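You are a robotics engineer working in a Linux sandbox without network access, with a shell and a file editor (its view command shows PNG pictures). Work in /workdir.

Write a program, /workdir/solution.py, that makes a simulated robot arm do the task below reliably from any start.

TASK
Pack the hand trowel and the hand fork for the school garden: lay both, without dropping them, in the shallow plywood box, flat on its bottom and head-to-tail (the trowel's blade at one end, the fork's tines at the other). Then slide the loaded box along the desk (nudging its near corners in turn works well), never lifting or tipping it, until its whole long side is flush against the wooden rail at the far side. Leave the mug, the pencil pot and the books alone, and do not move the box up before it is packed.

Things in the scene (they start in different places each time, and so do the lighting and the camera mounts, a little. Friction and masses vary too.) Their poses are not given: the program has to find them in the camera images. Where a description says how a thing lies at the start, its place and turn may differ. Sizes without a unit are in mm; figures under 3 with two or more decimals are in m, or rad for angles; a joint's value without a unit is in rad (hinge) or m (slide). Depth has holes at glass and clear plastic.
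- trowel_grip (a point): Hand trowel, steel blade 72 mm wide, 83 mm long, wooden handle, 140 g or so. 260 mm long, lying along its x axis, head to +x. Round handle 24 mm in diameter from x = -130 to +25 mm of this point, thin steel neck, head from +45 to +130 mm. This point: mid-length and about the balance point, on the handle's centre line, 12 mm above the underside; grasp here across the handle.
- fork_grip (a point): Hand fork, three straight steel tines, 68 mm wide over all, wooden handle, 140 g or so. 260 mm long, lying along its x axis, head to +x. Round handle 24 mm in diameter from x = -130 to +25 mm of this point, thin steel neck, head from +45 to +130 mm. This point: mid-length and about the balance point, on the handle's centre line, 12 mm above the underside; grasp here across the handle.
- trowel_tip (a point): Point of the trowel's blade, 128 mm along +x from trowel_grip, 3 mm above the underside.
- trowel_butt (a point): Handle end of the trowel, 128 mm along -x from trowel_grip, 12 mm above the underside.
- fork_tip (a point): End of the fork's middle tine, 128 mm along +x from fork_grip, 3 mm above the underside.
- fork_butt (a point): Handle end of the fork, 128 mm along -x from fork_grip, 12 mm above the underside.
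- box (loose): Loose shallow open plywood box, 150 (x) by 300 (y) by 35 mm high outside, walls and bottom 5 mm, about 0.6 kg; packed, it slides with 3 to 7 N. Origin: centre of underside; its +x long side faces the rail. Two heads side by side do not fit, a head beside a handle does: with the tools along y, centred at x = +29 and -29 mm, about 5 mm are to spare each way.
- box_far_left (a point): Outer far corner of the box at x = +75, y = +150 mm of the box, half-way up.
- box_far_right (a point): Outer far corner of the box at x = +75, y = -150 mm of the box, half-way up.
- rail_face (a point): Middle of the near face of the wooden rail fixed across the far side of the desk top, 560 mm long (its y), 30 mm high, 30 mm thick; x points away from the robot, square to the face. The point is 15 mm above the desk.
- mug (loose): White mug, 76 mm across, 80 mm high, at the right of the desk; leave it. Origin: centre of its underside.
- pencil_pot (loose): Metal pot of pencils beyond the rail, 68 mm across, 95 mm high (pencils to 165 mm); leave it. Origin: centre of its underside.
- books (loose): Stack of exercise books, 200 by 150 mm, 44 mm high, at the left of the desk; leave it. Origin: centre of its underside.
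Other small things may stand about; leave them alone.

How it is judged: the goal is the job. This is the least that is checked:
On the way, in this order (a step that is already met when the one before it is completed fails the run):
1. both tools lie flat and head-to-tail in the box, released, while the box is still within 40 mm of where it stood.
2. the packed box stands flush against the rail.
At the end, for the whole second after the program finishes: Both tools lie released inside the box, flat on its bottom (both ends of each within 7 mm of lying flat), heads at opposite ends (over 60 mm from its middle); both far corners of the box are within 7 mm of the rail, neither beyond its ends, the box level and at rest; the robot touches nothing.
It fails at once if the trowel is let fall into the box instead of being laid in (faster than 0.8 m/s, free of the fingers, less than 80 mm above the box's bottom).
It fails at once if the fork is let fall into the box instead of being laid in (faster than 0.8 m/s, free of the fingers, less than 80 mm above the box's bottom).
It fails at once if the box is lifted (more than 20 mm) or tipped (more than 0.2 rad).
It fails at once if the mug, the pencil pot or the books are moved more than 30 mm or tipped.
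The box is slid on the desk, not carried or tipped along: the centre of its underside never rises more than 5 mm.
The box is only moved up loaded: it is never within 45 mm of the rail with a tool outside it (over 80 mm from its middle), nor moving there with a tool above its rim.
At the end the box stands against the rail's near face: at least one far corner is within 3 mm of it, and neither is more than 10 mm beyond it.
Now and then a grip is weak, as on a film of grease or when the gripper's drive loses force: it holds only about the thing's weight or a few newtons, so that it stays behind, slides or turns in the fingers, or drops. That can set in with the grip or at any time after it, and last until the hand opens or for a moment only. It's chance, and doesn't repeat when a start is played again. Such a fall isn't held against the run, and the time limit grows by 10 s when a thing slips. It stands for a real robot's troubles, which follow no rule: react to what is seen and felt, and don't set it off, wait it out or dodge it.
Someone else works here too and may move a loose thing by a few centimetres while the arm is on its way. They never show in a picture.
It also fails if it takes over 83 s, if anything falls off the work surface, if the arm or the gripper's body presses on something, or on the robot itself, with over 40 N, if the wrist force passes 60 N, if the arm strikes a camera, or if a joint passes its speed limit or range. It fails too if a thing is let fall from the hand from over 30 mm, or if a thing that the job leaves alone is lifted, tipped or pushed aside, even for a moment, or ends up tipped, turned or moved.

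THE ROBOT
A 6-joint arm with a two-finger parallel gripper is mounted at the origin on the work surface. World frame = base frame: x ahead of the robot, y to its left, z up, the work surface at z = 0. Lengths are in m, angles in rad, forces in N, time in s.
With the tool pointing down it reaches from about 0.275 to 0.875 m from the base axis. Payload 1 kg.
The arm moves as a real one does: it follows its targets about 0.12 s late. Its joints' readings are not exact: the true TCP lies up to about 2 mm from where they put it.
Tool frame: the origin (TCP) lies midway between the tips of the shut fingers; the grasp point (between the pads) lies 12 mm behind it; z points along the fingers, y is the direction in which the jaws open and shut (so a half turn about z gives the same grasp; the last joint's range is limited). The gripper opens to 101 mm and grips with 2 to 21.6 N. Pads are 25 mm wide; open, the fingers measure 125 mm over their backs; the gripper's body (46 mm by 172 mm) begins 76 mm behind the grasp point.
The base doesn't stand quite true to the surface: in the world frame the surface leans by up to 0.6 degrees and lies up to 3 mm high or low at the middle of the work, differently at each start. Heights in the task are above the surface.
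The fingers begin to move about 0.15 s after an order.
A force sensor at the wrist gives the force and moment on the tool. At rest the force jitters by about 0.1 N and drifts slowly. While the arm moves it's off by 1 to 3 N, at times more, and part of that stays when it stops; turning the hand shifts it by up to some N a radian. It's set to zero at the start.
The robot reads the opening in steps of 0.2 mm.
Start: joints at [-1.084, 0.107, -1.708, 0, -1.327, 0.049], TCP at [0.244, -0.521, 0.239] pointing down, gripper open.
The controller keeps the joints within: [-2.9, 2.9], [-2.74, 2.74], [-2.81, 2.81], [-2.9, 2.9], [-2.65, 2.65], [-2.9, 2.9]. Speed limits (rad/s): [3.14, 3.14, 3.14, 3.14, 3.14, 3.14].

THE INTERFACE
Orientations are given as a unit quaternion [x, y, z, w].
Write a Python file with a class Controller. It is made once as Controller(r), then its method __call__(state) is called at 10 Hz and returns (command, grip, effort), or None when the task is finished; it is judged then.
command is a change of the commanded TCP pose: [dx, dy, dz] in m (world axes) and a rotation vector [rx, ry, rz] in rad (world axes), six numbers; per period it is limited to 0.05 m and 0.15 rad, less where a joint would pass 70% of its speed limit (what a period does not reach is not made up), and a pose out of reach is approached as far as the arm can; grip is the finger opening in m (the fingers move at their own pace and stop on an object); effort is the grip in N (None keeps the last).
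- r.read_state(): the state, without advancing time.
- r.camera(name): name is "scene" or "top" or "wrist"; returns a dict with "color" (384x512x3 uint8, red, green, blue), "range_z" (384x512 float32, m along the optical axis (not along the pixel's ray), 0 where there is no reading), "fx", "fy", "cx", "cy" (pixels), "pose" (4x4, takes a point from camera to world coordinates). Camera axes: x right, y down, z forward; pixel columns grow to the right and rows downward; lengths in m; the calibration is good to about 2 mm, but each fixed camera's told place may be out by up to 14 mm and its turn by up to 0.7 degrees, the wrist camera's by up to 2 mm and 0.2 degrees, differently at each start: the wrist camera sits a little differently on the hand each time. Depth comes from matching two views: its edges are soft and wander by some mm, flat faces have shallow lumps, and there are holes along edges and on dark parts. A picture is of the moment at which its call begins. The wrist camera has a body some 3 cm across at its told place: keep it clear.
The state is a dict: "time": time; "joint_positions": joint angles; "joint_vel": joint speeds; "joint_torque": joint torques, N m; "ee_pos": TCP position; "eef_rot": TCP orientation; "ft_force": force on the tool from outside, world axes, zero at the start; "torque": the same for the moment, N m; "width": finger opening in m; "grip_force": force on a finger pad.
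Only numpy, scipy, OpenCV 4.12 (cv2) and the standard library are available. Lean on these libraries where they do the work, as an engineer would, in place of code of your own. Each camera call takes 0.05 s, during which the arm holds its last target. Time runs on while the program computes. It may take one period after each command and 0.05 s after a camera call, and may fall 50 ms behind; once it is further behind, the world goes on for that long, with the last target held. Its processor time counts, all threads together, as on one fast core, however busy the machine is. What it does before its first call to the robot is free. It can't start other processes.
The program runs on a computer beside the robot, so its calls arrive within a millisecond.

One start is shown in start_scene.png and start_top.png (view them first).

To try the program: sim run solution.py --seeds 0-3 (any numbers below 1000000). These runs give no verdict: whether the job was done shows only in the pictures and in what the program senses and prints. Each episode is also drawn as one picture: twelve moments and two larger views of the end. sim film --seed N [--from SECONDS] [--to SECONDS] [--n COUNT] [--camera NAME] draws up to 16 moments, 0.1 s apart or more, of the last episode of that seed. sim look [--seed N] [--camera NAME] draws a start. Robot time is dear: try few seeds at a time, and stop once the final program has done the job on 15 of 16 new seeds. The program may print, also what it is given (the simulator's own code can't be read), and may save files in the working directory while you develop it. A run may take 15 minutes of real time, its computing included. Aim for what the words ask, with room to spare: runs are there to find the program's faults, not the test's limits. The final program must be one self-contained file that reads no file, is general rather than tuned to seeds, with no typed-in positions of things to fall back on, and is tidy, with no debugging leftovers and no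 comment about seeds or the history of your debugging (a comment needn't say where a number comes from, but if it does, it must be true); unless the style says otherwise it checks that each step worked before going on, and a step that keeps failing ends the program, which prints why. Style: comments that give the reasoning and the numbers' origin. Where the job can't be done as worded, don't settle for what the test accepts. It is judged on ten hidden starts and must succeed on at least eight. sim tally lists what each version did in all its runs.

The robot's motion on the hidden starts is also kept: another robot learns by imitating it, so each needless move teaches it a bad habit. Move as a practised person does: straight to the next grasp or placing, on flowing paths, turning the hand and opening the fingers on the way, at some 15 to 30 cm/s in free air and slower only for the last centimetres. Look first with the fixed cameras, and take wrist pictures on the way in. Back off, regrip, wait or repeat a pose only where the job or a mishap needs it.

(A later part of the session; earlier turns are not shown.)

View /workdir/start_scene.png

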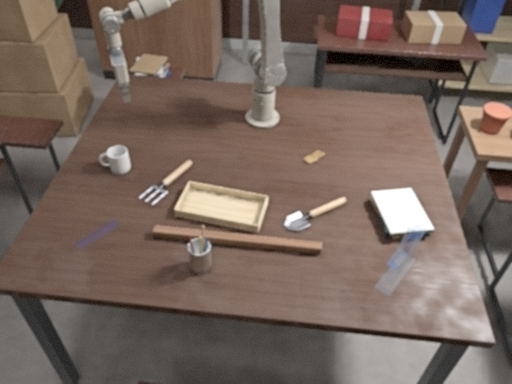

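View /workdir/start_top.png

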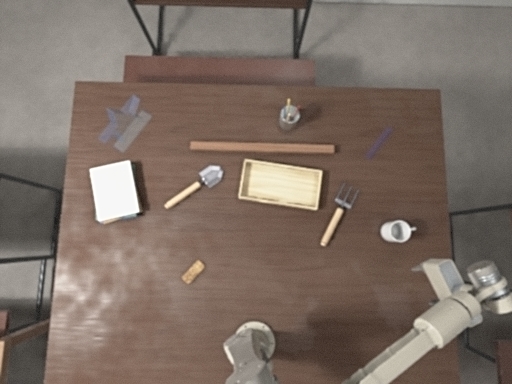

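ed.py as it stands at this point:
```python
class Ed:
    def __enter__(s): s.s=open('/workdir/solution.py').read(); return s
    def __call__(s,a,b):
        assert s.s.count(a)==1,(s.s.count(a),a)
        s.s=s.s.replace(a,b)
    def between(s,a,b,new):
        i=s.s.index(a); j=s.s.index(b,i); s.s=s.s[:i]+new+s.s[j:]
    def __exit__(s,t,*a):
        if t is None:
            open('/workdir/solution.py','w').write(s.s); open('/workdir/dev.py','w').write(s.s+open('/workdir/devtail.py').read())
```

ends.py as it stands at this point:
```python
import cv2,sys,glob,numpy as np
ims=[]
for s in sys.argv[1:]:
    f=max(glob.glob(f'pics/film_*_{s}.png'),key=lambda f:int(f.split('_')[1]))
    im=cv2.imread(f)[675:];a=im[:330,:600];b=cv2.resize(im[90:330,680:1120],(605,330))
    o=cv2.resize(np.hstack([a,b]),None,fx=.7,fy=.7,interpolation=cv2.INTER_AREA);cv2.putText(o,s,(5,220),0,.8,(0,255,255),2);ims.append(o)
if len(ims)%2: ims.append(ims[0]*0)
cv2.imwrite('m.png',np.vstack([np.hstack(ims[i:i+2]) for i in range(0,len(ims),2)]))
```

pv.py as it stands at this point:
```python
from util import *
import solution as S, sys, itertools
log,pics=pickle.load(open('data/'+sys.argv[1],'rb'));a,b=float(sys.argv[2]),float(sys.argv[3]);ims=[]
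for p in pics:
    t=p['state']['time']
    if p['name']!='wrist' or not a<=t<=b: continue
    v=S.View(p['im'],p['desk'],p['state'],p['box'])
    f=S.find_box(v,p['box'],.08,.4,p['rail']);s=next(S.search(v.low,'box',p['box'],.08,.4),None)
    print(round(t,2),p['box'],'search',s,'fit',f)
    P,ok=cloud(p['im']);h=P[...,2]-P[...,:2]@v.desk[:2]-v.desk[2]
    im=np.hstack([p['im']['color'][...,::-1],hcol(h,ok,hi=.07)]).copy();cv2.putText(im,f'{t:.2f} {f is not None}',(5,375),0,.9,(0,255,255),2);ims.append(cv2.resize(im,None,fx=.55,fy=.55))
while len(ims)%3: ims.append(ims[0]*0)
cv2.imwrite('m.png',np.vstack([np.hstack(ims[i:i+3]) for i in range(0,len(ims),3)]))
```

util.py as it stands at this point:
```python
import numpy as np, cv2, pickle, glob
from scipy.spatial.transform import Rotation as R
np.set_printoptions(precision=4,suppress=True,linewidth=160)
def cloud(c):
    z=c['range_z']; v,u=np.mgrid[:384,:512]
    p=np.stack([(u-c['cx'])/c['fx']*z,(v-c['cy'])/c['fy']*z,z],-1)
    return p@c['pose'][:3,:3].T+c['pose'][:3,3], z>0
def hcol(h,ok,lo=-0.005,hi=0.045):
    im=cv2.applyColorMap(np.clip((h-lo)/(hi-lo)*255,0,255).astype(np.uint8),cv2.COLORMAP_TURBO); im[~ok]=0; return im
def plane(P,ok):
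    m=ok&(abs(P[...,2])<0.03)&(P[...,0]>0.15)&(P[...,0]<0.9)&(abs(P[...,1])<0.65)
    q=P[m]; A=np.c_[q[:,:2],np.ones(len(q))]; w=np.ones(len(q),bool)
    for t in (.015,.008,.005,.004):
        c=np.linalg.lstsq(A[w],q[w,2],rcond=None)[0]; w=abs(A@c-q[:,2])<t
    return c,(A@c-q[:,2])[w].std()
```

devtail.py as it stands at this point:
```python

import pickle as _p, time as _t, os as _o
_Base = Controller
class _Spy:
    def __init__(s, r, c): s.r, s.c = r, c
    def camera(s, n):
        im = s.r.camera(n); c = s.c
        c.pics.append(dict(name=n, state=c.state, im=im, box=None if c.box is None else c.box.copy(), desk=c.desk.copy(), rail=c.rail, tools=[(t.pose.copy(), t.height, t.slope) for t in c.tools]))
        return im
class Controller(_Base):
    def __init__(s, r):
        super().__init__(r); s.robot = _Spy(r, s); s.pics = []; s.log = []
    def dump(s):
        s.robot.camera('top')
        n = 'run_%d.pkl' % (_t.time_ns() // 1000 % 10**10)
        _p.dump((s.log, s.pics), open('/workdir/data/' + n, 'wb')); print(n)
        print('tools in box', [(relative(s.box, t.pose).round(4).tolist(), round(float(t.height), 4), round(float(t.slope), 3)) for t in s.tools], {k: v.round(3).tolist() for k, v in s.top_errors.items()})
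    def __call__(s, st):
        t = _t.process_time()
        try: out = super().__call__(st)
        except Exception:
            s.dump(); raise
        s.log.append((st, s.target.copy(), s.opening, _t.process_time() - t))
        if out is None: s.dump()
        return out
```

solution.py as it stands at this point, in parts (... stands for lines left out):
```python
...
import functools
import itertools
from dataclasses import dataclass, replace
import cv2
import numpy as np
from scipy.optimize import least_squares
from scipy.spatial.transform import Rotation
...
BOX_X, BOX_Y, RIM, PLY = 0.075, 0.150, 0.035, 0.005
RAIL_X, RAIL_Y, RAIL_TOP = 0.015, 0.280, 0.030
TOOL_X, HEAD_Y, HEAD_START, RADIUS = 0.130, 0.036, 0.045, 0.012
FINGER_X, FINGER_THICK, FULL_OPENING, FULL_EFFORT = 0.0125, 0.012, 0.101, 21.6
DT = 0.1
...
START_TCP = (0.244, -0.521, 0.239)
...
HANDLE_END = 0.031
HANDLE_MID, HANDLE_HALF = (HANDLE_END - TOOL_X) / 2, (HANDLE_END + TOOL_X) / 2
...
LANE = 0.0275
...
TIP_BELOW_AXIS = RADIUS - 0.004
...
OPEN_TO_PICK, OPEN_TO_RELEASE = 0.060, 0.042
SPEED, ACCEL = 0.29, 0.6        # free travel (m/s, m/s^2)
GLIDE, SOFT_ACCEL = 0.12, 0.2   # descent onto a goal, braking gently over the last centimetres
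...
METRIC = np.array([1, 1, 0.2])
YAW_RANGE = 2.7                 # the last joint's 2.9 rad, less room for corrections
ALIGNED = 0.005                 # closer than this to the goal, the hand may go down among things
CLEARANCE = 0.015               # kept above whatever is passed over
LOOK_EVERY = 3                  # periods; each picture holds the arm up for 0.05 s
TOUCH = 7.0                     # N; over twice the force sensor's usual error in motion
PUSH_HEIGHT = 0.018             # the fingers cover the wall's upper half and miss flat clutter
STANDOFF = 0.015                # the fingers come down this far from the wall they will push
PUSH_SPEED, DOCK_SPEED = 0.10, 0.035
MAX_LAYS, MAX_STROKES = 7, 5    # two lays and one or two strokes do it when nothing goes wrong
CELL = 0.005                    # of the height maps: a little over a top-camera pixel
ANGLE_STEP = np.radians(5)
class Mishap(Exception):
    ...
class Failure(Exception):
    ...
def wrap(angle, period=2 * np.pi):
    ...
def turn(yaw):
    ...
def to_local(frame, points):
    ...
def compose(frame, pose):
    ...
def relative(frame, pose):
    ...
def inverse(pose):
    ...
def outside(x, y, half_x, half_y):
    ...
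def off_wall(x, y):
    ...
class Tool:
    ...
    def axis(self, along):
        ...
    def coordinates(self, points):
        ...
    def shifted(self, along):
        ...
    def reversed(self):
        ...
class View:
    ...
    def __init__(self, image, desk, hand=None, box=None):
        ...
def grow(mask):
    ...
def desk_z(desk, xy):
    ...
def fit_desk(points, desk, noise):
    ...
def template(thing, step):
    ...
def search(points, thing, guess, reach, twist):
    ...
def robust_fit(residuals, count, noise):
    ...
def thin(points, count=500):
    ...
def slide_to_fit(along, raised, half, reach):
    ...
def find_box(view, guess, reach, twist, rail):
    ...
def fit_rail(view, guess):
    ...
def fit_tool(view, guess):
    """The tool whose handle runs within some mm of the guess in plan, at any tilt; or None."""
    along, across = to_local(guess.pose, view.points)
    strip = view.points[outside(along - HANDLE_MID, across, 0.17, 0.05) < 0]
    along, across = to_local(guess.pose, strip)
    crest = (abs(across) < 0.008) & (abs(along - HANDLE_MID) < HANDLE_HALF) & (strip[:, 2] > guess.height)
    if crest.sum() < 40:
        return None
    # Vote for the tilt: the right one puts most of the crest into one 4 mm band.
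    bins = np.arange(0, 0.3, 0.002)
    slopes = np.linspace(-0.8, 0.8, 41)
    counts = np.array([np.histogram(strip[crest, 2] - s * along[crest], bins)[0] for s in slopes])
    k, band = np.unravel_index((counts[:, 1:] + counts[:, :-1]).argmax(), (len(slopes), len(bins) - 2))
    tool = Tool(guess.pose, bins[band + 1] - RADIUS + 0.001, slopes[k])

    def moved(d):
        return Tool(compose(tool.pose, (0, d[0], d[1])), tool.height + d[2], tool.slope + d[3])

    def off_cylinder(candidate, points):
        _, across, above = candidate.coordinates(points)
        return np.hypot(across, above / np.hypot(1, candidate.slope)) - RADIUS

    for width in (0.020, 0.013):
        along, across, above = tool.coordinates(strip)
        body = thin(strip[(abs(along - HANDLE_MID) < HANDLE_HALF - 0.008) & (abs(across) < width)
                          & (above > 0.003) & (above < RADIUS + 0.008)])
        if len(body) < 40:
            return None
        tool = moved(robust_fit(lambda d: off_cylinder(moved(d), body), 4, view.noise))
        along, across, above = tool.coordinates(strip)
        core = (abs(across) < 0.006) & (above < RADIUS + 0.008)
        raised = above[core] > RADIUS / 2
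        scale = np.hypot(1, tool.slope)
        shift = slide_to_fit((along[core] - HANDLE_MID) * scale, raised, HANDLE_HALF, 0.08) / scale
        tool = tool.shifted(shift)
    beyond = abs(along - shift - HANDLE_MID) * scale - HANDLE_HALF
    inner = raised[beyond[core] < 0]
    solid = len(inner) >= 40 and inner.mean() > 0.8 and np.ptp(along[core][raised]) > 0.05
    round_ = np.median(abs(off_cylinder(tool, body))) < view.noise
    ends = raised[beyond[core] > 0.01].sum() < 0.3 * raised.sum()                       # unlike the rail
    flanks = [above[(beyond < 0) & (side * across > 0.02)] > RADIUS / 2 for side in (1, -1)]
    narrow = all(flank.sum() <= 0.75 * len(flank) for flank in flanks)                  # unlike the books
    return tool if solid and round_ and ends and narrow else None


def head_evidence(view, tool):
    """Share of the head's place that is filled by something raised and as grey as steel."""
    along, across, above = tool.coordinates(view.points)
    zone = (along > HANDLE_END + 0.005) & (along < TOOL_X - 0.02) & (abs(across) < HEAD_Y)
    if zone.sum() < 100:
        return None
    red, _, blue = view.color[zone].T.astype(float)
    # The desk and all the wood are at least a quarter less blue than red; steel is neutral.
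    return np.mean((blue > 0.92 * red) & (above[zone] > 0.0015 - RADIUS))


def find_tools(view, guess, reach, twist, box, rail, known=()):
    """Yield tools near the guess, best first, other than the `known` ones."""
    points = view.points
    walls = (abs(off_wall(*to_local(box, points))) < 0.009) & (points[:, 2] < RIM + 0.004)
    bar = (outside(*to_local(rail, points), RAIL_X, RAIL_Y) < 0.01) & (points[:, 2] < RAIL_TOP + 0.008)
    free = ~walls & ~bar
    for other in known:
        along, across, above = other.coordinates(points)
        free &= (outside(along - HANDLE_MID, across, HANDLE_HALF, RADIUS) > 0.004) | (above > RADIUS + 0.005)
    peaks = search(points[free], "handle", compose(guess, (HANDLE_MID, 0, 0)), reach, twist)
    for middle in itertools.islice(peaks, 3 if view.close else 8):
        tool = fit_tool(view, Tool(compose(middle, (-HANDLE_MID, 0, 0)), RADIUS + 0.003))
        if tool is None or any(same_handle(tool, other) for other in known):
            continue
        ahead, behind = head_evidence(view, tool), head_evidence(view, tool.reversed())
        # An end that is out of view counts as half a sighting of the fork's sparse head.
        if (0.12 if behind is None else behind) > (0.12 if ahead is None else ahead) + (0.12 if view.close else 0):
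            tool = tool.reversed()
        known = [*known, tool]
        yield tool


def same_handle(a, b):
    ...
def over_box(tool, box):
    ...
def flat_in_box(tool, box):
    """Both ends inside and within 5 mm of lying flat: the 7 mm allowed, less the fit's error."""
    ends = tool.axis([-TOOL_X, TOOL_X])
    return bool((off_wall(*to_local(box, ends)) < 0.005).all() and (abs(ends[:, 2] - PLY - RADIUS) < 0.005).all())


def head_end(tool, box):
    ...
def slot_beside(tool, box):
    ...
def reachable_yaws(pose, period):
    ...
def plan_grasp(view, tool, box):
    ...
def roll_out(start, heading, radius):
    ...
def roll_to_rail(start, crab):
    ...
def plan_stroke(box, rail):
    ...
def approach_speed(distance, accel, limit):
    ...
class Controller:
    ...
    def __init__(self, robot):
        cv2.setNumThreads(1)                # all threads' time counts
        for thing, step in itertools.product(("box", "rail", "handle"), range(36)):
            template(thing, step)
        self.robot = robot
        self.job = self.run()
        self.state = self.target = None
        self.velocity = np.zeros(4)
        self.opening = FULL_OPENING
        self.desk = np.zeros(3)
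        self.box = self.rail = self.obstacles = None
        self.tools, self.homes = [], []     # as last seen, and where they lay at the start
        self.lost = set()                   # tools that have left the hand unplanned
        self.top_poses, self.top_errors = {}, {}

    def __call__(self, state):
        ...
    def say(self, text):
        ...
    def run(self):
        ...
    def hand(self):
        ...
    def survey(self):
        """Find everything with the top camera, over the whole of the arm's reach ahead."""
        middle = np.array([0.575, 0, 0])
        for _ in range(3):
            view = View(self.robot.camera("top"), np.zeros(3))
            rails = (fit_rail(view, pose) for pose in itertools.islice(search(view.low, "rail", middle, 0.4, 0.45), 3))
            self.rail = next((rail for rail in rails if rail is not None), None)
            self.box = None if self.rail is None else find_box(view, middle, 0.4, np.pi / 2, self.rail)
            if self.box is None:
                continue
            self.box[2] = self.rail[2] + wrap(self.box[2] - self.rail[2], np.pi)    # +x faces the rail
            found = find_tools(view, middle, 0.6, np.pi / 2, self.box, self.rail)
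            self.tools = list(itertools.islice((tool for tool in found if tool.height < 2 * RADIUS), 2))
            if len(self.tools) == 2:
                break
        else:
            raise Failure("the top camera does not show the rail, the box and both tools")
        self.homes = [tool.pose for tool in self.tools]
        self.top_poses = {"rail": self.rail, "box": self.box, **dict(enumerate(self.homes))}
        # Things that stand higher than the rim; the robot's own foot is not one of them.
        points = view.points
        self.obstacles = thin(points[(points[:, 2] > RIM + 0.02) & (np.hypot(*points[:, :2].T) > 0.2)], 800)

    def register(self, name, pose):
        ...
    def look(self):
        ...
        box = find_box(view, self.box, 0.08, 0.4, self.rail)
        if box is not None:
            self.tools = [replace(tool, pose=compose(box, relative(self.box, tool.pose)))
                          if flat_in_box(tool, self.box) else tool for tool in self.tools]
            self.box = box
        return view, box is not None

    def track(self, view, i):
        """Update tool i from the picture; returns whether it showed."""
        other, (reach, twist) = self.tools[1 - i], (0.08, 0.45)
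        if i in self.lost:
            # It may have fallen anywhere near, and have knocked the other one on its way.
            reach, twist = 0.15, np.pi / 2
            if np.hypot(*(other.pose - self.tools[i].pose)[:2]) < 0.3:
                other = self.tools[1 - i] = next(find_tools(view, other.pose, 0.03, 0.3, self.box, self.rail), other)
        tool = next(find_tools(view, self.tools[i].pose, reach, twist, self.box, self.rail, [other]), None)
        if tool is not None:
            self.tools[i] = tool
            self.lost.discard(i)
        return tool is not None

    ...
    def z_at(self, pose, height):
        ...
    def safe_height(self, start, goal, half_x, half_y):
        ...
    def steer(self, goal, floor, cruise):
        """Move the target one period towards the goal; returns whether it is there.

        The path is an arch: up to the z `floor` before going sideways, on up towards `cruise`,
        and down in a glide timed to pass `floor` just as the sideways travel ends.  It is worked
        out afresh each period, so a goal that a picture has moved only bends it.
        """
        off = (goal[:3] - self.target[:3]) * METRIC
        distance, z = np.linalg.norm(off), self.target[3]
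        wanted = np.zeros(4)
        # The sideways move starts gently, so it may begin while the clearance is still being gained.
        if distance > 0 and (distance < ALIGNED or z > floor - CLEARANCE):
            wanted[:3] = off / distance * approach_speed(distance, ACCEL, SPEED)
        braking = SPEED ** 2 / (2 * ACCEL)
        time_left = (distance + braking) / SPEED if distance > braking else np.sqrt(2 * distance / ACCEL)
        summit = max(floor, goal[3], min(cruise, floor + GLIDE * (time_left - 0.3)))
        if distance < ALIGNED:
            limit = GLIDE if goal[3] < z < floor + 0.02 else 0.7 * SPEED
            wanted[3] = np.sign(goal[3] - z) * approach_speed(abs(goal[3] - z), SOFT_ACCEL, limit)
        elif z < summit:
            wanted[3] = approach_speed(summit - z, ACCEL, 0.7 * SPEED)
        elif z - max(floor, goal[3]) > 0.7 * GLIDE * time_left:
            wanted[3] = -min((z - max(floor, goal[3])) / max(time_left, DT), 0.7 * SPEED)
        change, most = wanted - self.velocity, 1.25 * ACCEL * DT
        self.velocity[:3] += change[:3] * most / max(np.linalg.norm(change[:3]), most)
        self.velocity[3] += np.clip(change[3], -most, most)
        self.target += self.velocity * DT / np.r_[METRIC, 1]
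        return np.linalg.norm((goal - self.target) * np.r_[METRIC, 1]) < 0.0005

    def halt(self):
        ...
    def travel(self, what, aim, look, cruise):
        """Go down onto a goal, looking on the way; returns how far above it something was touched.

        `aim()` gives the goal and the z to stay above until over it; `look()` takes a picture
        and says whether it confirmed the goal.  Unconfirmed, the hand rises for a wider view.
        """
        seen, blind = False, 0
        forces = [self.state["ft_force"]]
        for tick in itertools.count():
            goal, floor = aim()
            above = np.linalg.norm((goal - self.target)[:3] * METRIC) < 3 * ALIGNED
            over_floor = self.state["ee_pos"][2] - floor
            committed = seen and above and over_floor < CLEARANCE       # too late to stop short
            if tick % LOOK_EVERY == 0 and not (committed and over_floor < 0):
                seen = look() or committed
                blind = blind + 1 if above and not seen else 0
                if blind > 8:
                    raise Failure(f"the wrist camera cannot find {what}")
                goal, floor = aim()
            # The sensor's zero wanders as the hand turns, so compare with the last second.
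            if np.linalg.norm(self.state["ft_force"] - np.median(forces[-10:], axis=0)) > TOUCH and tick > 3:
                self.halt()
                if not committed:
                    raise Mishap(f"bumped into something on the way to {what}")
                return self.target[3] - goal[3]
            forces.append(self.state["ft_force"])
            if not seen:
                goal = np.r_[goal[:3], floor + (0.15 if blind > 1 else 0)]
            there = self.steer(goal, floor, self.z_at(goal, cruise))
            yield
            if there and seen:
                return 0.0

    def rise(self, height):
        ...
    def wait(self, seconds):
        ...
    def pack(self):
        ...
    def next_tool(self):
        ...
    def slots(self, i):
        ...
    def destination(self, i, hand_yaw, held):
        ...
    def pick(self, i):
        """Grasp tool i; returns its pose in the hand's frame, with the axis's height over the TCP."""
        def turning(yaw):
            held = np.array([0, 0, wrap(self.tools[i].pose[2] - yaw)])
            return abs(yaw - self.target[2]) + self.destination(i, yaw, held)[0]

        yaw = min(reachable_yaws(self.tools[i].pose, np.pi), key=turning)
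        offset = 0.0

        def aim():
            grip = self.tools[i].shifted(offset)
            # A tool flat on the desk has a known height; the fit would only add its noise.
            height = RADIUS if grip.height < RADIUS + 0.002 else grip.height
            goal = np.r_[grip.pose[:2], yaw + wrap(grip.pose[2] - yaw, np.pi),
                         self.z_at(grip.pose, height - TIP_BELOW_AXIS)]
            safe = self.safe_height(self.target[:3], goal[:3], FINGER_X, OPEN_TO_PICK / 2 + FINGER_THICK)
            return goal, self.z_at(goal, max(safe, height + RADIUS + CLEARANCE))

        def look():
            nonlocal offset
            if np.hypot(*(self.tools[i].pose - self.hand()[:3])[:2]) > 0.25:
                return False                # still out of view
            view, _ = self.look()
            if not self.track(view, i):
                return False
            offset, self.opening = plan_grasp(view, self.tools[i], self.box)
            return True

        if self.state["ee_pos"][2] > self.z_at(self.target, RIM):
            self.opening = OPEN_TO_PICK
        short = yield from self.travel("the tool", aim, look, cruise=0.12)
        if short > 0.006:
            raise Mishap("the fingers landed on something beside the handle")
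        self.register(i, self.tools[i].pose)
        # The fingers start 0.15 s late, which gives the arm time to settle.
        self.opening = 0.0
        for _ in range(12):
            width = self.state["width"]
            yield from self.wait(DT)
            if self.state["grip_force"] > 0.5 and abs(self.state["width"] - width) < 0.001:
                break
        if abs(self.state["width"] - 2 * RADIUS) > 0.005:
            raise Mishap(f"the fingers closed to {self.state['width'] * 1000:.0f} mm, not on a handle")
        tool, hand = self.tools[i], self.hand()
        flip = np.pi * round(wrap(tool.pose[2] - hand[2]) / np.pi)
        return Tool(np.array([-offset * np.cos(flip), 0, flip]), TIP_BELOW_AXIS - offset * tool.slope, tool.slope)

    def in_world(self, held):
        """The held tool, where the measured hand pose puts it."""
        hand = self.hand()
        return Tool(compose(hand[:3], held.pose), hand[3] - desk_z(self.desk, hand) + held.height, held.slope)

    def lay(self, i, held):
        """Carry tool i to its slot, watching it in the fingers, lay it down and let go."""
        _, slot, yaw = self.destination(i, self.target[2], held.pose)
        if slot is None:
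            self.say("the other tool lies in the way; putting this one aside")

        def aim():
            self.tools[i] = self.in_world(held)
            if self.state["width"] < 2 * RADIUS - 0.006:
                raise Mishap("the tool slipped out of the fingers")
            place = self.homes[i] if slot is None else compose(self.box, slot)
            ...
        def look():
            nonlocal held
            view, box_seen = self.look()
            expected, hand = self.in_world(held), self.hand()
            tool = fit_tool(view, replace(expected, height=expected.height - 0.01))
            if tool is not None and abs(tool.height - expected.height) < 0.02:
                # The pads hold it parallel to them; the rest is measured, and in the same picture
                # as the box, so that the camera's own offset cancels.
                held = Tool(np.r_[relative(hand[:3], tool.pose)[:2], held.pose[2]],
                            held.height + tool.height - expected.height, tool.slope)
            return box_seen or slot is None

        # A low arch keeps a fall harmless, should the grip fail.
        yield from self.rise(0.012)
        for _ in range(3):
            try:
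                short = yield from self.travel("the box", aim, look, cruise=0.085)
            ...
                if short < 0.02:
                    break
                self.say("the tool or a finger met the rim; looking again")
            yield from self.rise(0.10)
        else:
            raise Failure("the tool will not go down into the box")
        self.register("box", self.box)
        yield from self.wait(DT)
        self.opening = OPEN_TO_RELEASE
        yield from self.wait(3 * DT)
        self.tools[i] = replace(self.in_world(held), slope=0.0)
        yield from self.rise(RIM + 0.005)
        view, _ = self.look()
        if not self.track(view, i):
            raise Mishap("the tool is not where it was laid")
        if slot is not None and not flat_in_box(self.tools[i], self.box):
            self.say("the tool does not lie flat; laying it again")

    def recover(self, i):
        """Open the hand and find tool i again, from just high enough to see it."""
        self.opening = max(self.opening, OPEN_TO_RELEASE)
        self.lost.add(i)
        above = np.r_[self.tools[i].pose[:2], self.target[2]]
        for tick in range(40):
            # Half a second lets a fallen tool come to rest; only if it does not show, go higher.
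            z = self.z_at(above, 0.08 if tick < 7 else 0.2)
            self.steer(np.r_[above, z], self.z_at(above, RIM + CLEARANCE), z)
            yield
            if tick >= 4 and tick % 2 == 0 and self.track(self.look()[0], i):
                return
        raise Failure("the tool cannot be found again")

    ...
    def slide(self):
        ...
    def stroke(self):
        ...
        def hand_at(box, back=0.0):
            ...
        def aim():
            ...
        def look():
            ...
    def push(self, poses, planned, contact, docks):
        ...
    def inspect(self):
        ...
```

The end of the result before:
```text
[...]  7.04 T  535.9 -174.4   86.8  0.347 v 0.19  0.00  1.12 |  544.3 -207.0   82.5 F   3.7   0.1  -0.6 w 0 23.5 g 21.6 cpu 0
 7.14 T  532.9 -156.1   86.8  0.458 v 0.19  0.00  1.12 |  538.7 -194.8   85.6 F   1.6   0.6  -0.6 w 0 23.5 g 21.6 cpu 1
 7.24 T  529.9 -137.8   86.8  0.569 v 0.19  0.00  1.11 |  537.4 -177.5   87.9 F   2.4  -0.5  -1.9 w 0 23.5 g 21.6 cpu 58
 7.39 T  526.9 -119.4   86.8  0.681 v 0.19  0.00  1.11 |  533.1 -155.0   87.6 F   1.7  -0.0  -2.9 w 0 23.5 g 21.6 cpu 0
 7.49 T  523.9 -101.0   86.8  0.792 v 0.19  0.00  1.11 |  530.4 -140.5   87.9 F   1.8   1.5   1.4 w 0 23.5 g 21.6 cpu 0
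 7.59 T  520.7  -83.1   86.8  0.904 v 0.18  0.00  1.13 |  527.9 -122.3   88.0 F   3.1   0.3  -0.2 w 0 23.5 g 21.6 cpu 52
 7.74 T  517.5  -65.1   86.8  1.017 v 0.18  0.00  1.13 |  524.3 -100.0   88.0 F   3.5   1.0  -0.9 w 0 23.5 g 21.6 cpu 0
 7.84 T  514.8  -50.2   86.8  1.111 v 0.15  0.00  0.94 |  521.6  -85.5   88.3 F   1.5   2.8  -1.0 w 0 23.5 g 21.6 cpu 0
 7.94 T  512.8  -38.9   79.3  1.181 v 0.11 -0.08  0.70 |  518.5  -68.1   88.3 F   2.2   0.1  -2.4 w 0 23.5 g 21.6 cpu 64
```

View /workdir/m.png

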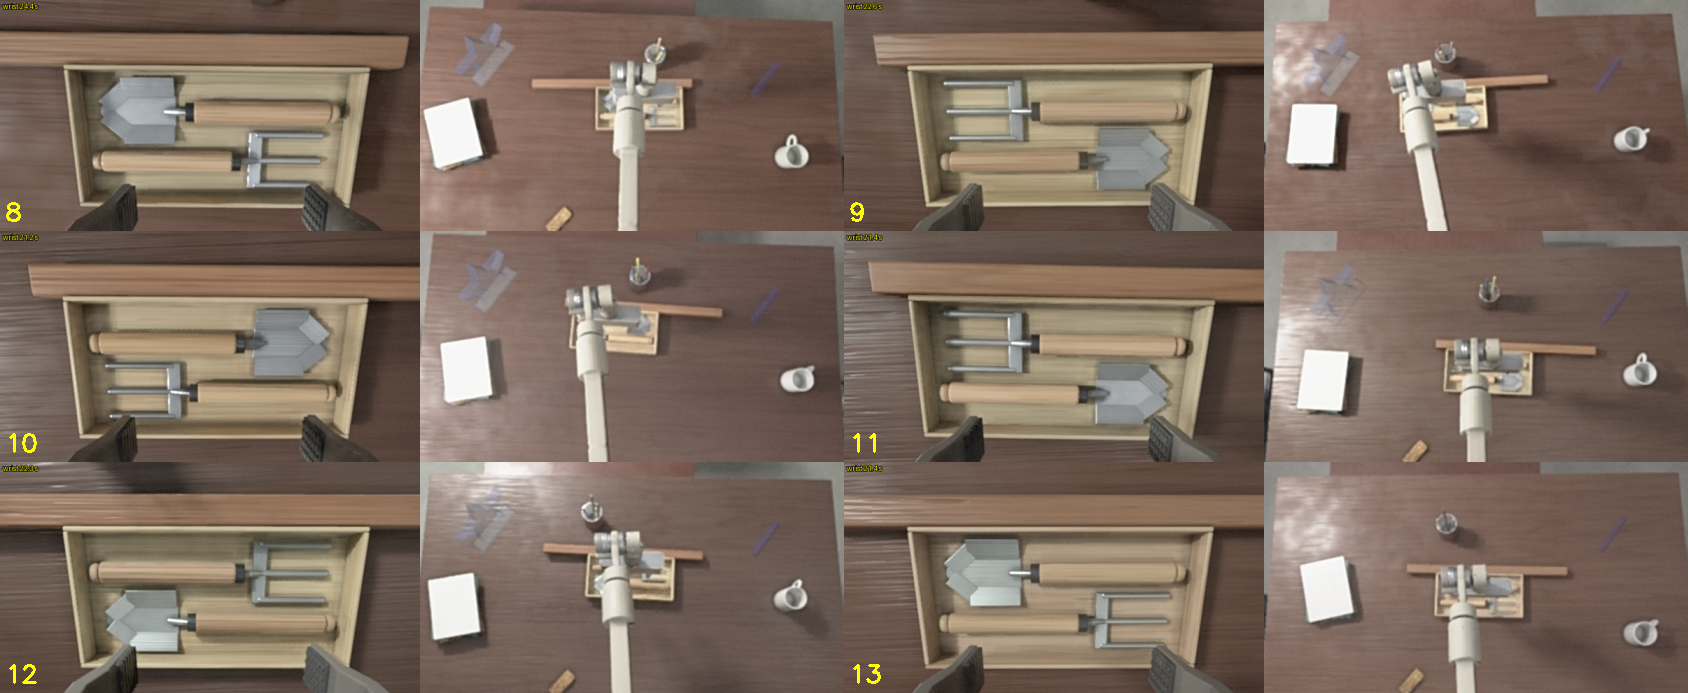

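```bash
cd /workdir; python3 - <<'E'
from ed import Ed
with Ed() as rep:
    rep("elif z - max(floor, goal[3]) > 0.7 * GLIDE * time_left:","elif self.velocity[3] < 0 or z - max(floor, goal[3]) > 0.7 * GLIDE * time_left:")
    rep("cruise=0.085","cruise=0.075")
    rep("points[:, 2] > RIM + 0.02) &","points[:, 2] > RIM + 0.005) &")
    rep('''            width = self.state["width"]
            yield from self.wait(DT)
            if self.state["grip_force"] > 0.5 and abs(self.state["width"] - width) < 0.001:
                break
        if abs(self.state["width"] - 2 * RADIUS) > 0.005:
''','''            yield from self.wait(DT)
            if self.state["grip_force"] > 0.5 and self.state["width"] < 2 * RADIUS + 0.001:
                break
        if abs(self.state["width"] - 2 * RADIUS) > 0.005:
''')
E
cat > inject.py <<'E'

_Dev = Controller
class Controller(_Dev):
    """Drops each tool once, at a random point of its carry."""
    def __init__(s, r):
        super().__init__(r); s.n = 0; s.open = 0; s.plan = None; s.armed = True
    def __call__(s, st):
        if s.box is not None and s.plan is None:
            rng = np.random.default_rng(int(abs(s.box[0]) * 1e7)); s.plan = rng.uniform(0.03, 0.19, 2)
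        if s.open and st['width'] > 0.0255:
            st = dict(st, width=0.003); s.open = 0
        out = super().__call__(st)
        if out is None: return None
        holding = s.opening == 0 and st['grip_force'] > 5 and st['ee_pos'][2] > 0.05
        packed = sum(flat_in_box(t, s.box) and slot_beside(t, s.box) is not None for t in s.tools)
        if holding and s.n < 2 and packed == s.n and not s.open and np.hypot(*(st['ee_pos'][:2] - s.box[:2])) < s.plan[s.n] + 0.03:
            s.open = 1; s.say('INJECT drop at %.3f' % s.plan[s.n]); s.n += 1
        return (out[0], 0.04, out[2]) if s.open else out
E
cat dev.py inject.py > devi.py; sim run devi.py --seeds 14-17
```

```text
seed 14: ran (23.72 s, 0.12 s of it while the program computed)
  peaks (forces smoothed over 0.04 s; joint_speed as a share of its limit): {'wrist_N': 19.51, 'joint_speed': 0.41}
  printed:
      4.9 s  INJECT drop at 0.091
      5.1 s  the tool slipped out of the fingers; trying again
     15.8 s  INJECT drop at 0.031
     16.1 s  the tool slipped out of the fingers; trying again
     16.6 s  both tools lie flat and head-to-tail in the box
     22.3 s  far corners -1.0 and -0.8 mm from the rail, 36 mm within its ends
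     22.3 s  done
    run_8555212806.pkl
    tools in box [([-0.0271, -0.0032, 1.5878], 0.0167, 0.001), ([0.0227, 0.0162, -1.5617], 0.0168, 0.001)] {0: [0.001, -0.011], 'box': [0.002, -0.014], 1: [0.014, -0.013]}
seed 15: ran (27.75 s, 0.2 s of it while the program computed)
  peaks (forces smoothed over 0.04 s; joint_speed as a share of its limit): {'wrist_N': 17.87, 'joint_speed': 0.44}
  printed:
      5.2 s  INJECT drop at 0.131
      5.5 s  the tool slipped out of the fingers; trying again
     15.6 s  INJECT drop at 0.101
     15.8 s  the tool slipped out of the fingers; trying again
     20.5 s  both tools lie flat and head-to-tail in the box
     26.4 s  far corners -0.8 and -0.6 mm from the rail, 129 mm within its ends
     26.4 s  done
    run_8567626773.pkl
    tools in box [([0.0285, 0.0012, -1.5703], 0.0167, 0.0), ([-0.0264, -0.0069, 1.5742], 0.0169, 0.003)] {1: [-0.001, -0.005], 'box': [0.001, -0.005], 0: [-0.001, -0.006]}
seed 16: ran (29.1 s, 0.15 s of it while the program computed)
  peaks (forces smoothed over 0.04 s; joint_speed as a share of its limit): {'wrist_N': 15.76, 'joint_speed': 0.42}; upsets: ['trowel was moved 20 mm at 12.4 s']
  printed:
      3.8 s  the tool slipped out of the fingers; trying again
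      7.5 s  INJECT drop at 0.039
      7.8 s  the tool slipped out of the fingers; trying again
     16.9 s  INJECT drop at 0.056
     17.1 s  the tool slipped out of the fingers; trying again
     21.2 s  both tools lie flat and head-to-tail in the box
     27.7 s  far corners -1.5 and -0.5 mm from the rail, 31 mm within its ends
     27.7 s  done
    run_8569043650.pkl
    tools in box [([0.0278, -0.0038, 1.5741], 0.0167, 0.001), ([-0.0269, 0.0021, -1.5651], 0.0167, -0.001)] {0: [0.01, 0.008], 'box': [0.009, 0.012], 1: [0.022, 0.006]}
seed 17: stopped at 29.18 s: the program stopped with an error, or used up its computing time (29.18 s, 0.13 s of it while the program computed)
  peaks (forces smoothed over 0.04 s; joint_speed as a share of its limit): {'wrist_N': 15.86, 'joint_speed': 0.45}
  printed:
    Traceback (most recent call last):
      File "/workdir/devi.py", line 1013, in __call__
        out = super().__call__(st)
      File "/workdir/devi.py", line 1000, in __call__
        if out is None: s.dump()
                        ~~~~~~^^
      File "/workdir/devi.py", line 992, in dump
        _p.dump((s.log, s.pics), open('/workdir/data/' + n, 'wb')); print(n)
        ~~~~~~~^^^^^^^^^^^^^^^^^^^^^^^^^^^^^^^^^^^^^^^^^^^^^^^^^^^
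    OSError: [Errno 27] File too large
      4.7 s  INJECT drop at 0.110
      4.9 s  the tool slipped out of the fingers; trying again
     14.4 s  INJECT drop at 0.113
     14.6 s  the tool slipped out of the fingers; trying again
     19.4 s  both tools lie flat and head-to-tail in the box
     29.1 s  far corners -0.7 and -0.5 mm from the rail, 35 mm within its ends
     29.1 s  done
seed 14 drawn, picture: /workdir/pics/film_22_14.png
seed 15 drawn, picture: /workdir/pics/film_22_15.png
seed 16 drawn, picture: /workdir/pics/film_22_16.png
seed 17 drawn, picture: /workdir/pics/film_22_17.png
4 run
```

```bash
cd /workdir; ulimit -f; ls -la data | tail -8; wc -l solution.py; python3 ends.py 14 15 16 17; cp m.png m2.png; python3 pv.py run_8567626773.pkl 5.3 7.0 >/dev/null; cp m.png a.png;  python3 pv.py run_8567626773.pkl 15.8 17.6 >/dev/null; cp m.png b.png; python3 pv.py run_8569043650.pkl 17.1 18.6 > /dev/null; python3 -c "
import cv2,numpy as np
cv2.imwrite('m.png',np.vstack([cv2.imread(f)[:211] for f in ('a.png','b.png','m.png')]+[cv2.resize(cv2.imread('m2.png'),(1689,462))]))"
```

View /workdir/m.png

```text
unlimited
-rw-r--r-- 1 agent agent 64857659 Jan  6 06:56 run_8567626773.pkl
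-rw-r--r-- 1 agent agent 59359430 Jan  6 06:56 run_8569043650.pkl
-rw-r--r-- 1 agent agent  4130546 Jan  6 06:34 start_0_8379.pkl
-rw-r--r-- 1 agent agent  4130546 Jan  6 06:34 start_1_65095.pkl
-rw-r--r-- 1 agent agent  4130546 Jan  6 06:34 start_2_57538.pkl
-rw-r--r-- 1 agent agent  4130546 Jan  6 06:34 start_2_68337.pkl
-rw-r--r-- 1 agent agent  4130546 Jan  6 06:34 start_4_63161.pkl
-rw-r--r-- 1 agent agent  4130546 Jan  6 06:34 start_5_91543.pkl
976 solution.py
```

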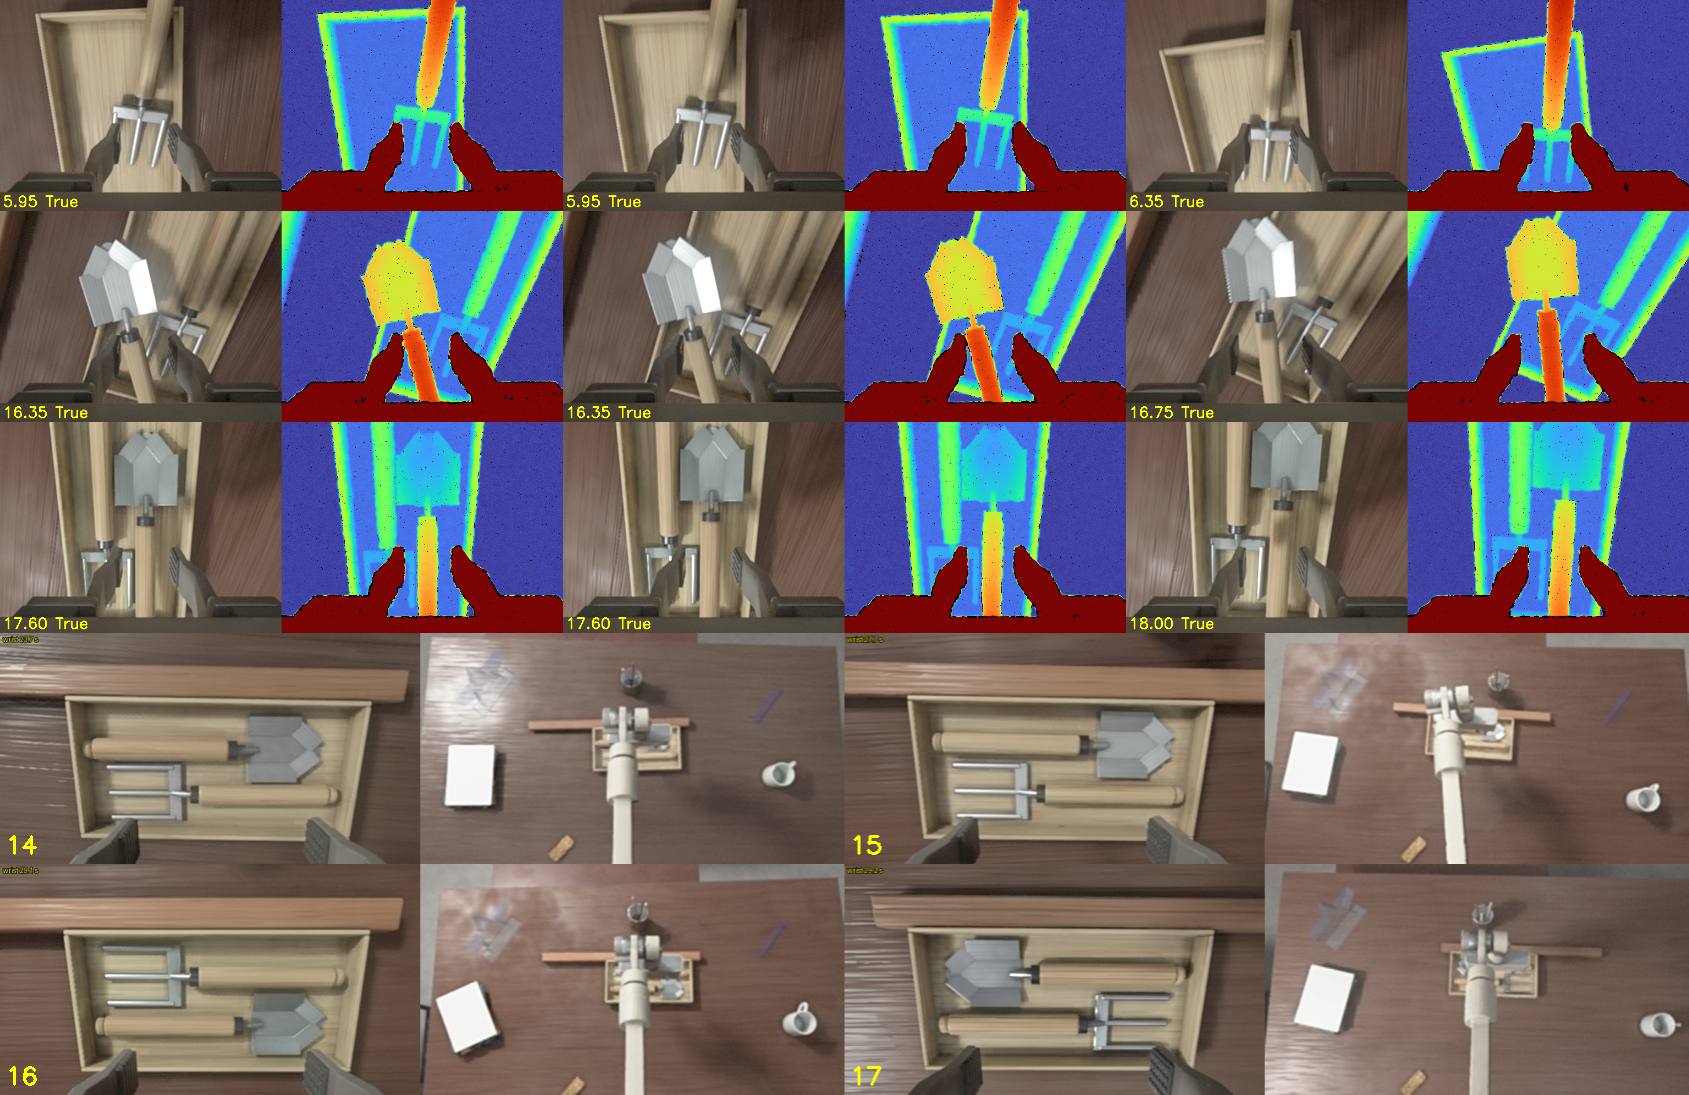

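```bash
cd /workdir; python3 - <<'E'
from ed import Ed
with Ed() as rep:
    rep('''    # The desk and all the wood are at least a quarter less blue than red; steel is neutral.
    return np.mean((blue > 0.92 * red) & (above[zone] > 0.0015 - RADIUS))''','''    # The desk and the wood are clearly less blue than red, and steel is neutral.  So is glare on
    # the desk, but that is too low, and so are the mug and the books, but they are too high.
    return np.mean((blue > 0.92 * red) & (above[zone] > 0.0015 - RADIUS) & (above[zone] < 0.004))''')
    rep("slopes = np.linspace(-0.8, 0.8, 41)","slopes = np.linspace(-1, 1, 51)")
    rep('''        self.lost = set()                   # tools that have left the hand unplanned
''','')
    rep('''    def track(self, view, i):
        """Update tool i from the picture; returns whether it showed."""''','''    def track(self, view, i, lost=False):
        """Update tool i from the picture; returns whether it showed."""''')
    rep("        if i in self.lost:\n","        if lost:\n")
    rep("            self.lost.discard(i)\n","")
    rep("        self.lost.add(i)\n","")
    rep("self.track(self.look()[0], i):","self.track(self.look()[0], i, lost=True):")
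    rep('''            if not self.track(view, i):
                return False
            offset''','''            overhead = np.hypot(*(self.tools[i].pose - self.target[:3])[:2]) < 0.04
            if not (self.track(view, i) or overhead and self.track(view, i, lost=True)):
                return False
            offset''')
    rep("        for tick in itertools.count():\n","        for tick in range(120):             # four times the longest travel\n")
    rep('''            if there and seen:
                return 0.0
''','''            if there and seen:
                return 0.0
        raise Failure(f"the hand does not arrive at {what}")
''')
    rep('''        points = view.points
        self.obstacles = thin(points[(points[:, 2] > RIM + 0.005) & (np.hypot(*points[:, :2].T) > 0.2)], 800)''','''        reach = np.hypot(*view.points[:, :2].T)
        self.obstacles = thin(view.points[(view.points[:, 2] > RIM + 0.005) & (reach > 0.2) & (reach < 1)], 800)''')
    rep("# Things that stand higher than the rim; the robot's own foot is not one of them.","# What stands higher than the rim, between the robot's own foot and the end of its reach.")
    rep('''        self.register(i, self.tools[i].pose)
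''','''        if i not in self.top_errors:
            self.homes[i] = self.tools[i].pose
        self.register(i, self.tools[i].pose)
''')
    rep('''            nonlocal held
''','''            nonlocal held, slot, yaw
''')
    rep('''            return box_seen or slot is None
''','''            # A grip that lets it turn may let it swing into the box's wall; opening the hand cures it.
            if slot is not None and abs(held.slope - first_slope) > 0.15 and not over_box(expected, self.box):
                self.say("the tool has turned in the fingers; putting it back to grasp it anew")
                slot, yaw = None, first_yaw
            return box_seen or slot is None
''')
    rep('''        if slot is None:
            self.say("the other''','''        first_yaw, first_slope = self.target[2], held.slope
        if slot is None:
            self.say("the other''')
    rep("within 5 mm of lying flat: the 7 mm allowed, less the fit's error.","within 3.5 mm of lying flat: half of what is allowed.")
    rep("- PLY - RADIUS) < 0.005)","- PLY - RADIUS) < 0.0035)")
E
sed -i 's/im = s.r.camera(n); c = s.c/im = s.r.camera(n); c = s.c/; s/_p.dump((s.log, s.pics)/_p.dump((s.log, [dict(p, im=dict(p["im"], color=p["im"]["color"])) for p in s.pics[:1] + s.pics[1:][-43:]])/' devtail.py; cat solution.py devtail.py > dev.py
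cat > stats.py <<'E'
from util import *
import solution as S
# flatness of already packed tools, and in-hand fits, over all saved pictures
for f in sorted(glob.glob('data/run_84*.pkl'))+sorted(glob.glob('data/run_83*.pkl')):
    log,pics=pickle.load(open(f,'rb'));held=[];flat=[]
    for p in pics:
        if p['name']!='wrist':continue
        v=S.View(p['im'],p['desk'],p['state'],p['box']);st=p['state']
        if st['grip_force']>5 and st['width']<.03:
            x=R.from_quat(st['eef_rot']).as_matrix()[:,0]
            for fl in (0,np.pi):
                t=min(p['tools'],key=lambda t:np.hypot(*(t[0][:2]-st['ee_pos'][:2])))
                if abs(S.wrap(t[0][2]-np.arctan2(x[1],x[0])-fl))<1:
                    g=S.Tool(np.r_[st['ee_pos'][:2],np.arctan2(x[1],x[0])+fl],st['ee_pos'][2]-S.desk_z(v.desk,st['ee_pos'])-.002);T=S.fit_tool(v,g)
                    held.append(('F' if fl else '')+('-' if T is None else '%.0f/%.1f/%.0f'%(S.relative(g.pose,T.pose)[0]*1e3,S.relative(g.pose,T.pose)[1]*1e3,T.slope*1e3)))
        elif abs(st['width']-.042)<.002 and st['ee_pos'][2]<.045:
            t=min(p['tools'],key=lambda t:np.hypot(*(t[0][:2]-st['ee_pos'][:2])))
            T=next(S.find_tools(v,t[0],.08,.45,p['box'],p['rail']),None);flat.append(None if T is None else ((T.axis([-.13,.13])[:,2]-.017)*1e3).round(1).tolist())
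    print(' '.join(held),flat[::2])
E
python3 stats.py
cat > surv.py <<'E'

import pickle as _p, time as _t
_B = Controller
class Controller(_B):
    def run(s):
        cam = s.robot.camera('top'); _p.dump(cam, open('/workdir/data/top_%d.pkl' % (_t.time_ns() // 1000 % 10**10), 'wb'))
        s.survey()
        yield from ()
E
cat solution.py surv.py > devs.py; sim run devs.py --seeds 20-43 | grep -v -e peaks -e drawn | grep -v "ran (" 
```

```text
F2/-1.6/-7 F1/-1.3/-2 F1/-1.4/-4 F1/-1.3/-6 F1/-1.5/-7 F1/-1.7/-9 F1/-1.4/-9 1/1.3/-15 1/1.2/-4 1/1.2/0 1/1.3/-5 1/1.3/-9 1/1.3/-5 1/1.3/-4 [[-0.3, -0.5], [-0.4, 0.2]]
0/-0.1/-14 -0/-0.5/-6 -0/-0.2/-3 -0/-0.4/-2 -0/-0.4/-0 -0/-0.4/-1 -0/-0.2/-2 1/-0.5/-17 -0/-0.7/-3 -0/-0.6/2 -0/-0.7/-4 0/-0.6/-3 -0/-0.7/-5 1/-0.7/-6 0/-0.4/-3 [[-0.1, -1.0], [-0.4, -0.7]]
0/-0.5/-16 -0/-0.5/-5 0/-0.5/-3 1/-0.5/-5 1/-0.7/-3 1/-0.6/-5 -0/-0.8/-5 -0/-0.7/-13 0/-0.7/-1 1/-0.7/-4 -0/-0.9/-3 -0/-0.8/-11 1/-1.0/-10 1/-0.7/-18 [[-0.3, -0.3], [-0.3, -0.2]]
-1/0.8/-13 0/0.8/-4 -1/0.8/-3 -0/0.7/-5 -0/0.8/-6 -1/0.7/-6 F3/-0.6/-9 F1/-0.9/1 F3/-0.9/-2 F2/-1.0/-4 F3/-0.8/-7 F2/-1.0/-4 F2/-1.1/-5 [[0.1, -0.5], [-0.3, -0.3]]
0/0.2/-14 -1/0.1/-6 0/0.5/3 0/-0.1/-2 -1/-0.1/-0 0/0.0/4 -1/0.3/7 0/0.2/-18 0/0.3/-7 0/0.3/1 0/0.3/-1 -0/0.3/0 -0/0.1/0 0/0.6/-2 0/0.3/0 [[0.1, -1.1], [-0.3, -0.4]]
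-1/-1.1/-12 -1/-1.0/-1 0/-0.8/-0 0/-1.0/1 -0/-0.8/-1 0/-0.9/-1 0/-1.0/-2 -0/-1.0/-4 -0/-1.2/-16 0/-0.9/-5 -0/-1.3/-0 0/-1.1/-3 -0/-1.2/-5 -0/-0.9/-9 -0/-1.0/-15 0/-0.7/-17 [[0.2, -0.7], [0.2, -0.5]]
0/0.1/-10 -0/-0.0/-1 0/0.2/-2 0/0.2/-6 0/0.1/-4 0/0.0/-5 -0/0.1/-7 0/0.2/-7 F1/-0.0/-9 F0/-0.0/-2 F1/0.0/-0 F-0/-0.3/-2 F1/-0.3/-6 F-0/0.1/-6 F0/0.0/-10 [[-0.4, -1.7], [-0.4, -0.5]]
0/0.7/-20 0/0.5/-8 0/0.6/-5 -0/0.9/-14 -0/1.1/-8 0/0.9/-10 0/0.9/-11 -0/0.7/-10 F1/-0.9/-14 F1/-0.9/-3 F2/-0.9/-0 F1/-0.9/-1 F1/-0.9/4 F2/-1.0/4 F1/-0.6/5 [[-0.5, -1.0]]
F8/0.7/-9 F6/0.4/-4 F7/0.6/-3 F7/0.5/-7 F6/0.8/-8 F7/0.3/-10 -1/-0.5/-12 -1/-0.5/-4 -1/-0.9/3 -2/-0.8/-1 -1/-0.4/-3 -1/-0.7/-1 -1/-0.4/-5 -1/-0.4/-4 []
0/-0.6/-13 -0/-0.6/-7 -0/-0.7/1 0/-0.6/1 0/-0.5/4 0/-0.4/6 -0/-0.5/9 0/-0.3/8 -0/-0.8/-15 0/-0.6/-0 0/-0.4/-2 0/-0.4/-2 0/-0.5/-6 -0/-0.6/-5 0/-0.4/-8 [[-0.1, -0.8], [-0.3, -0.3]]
24 run
```

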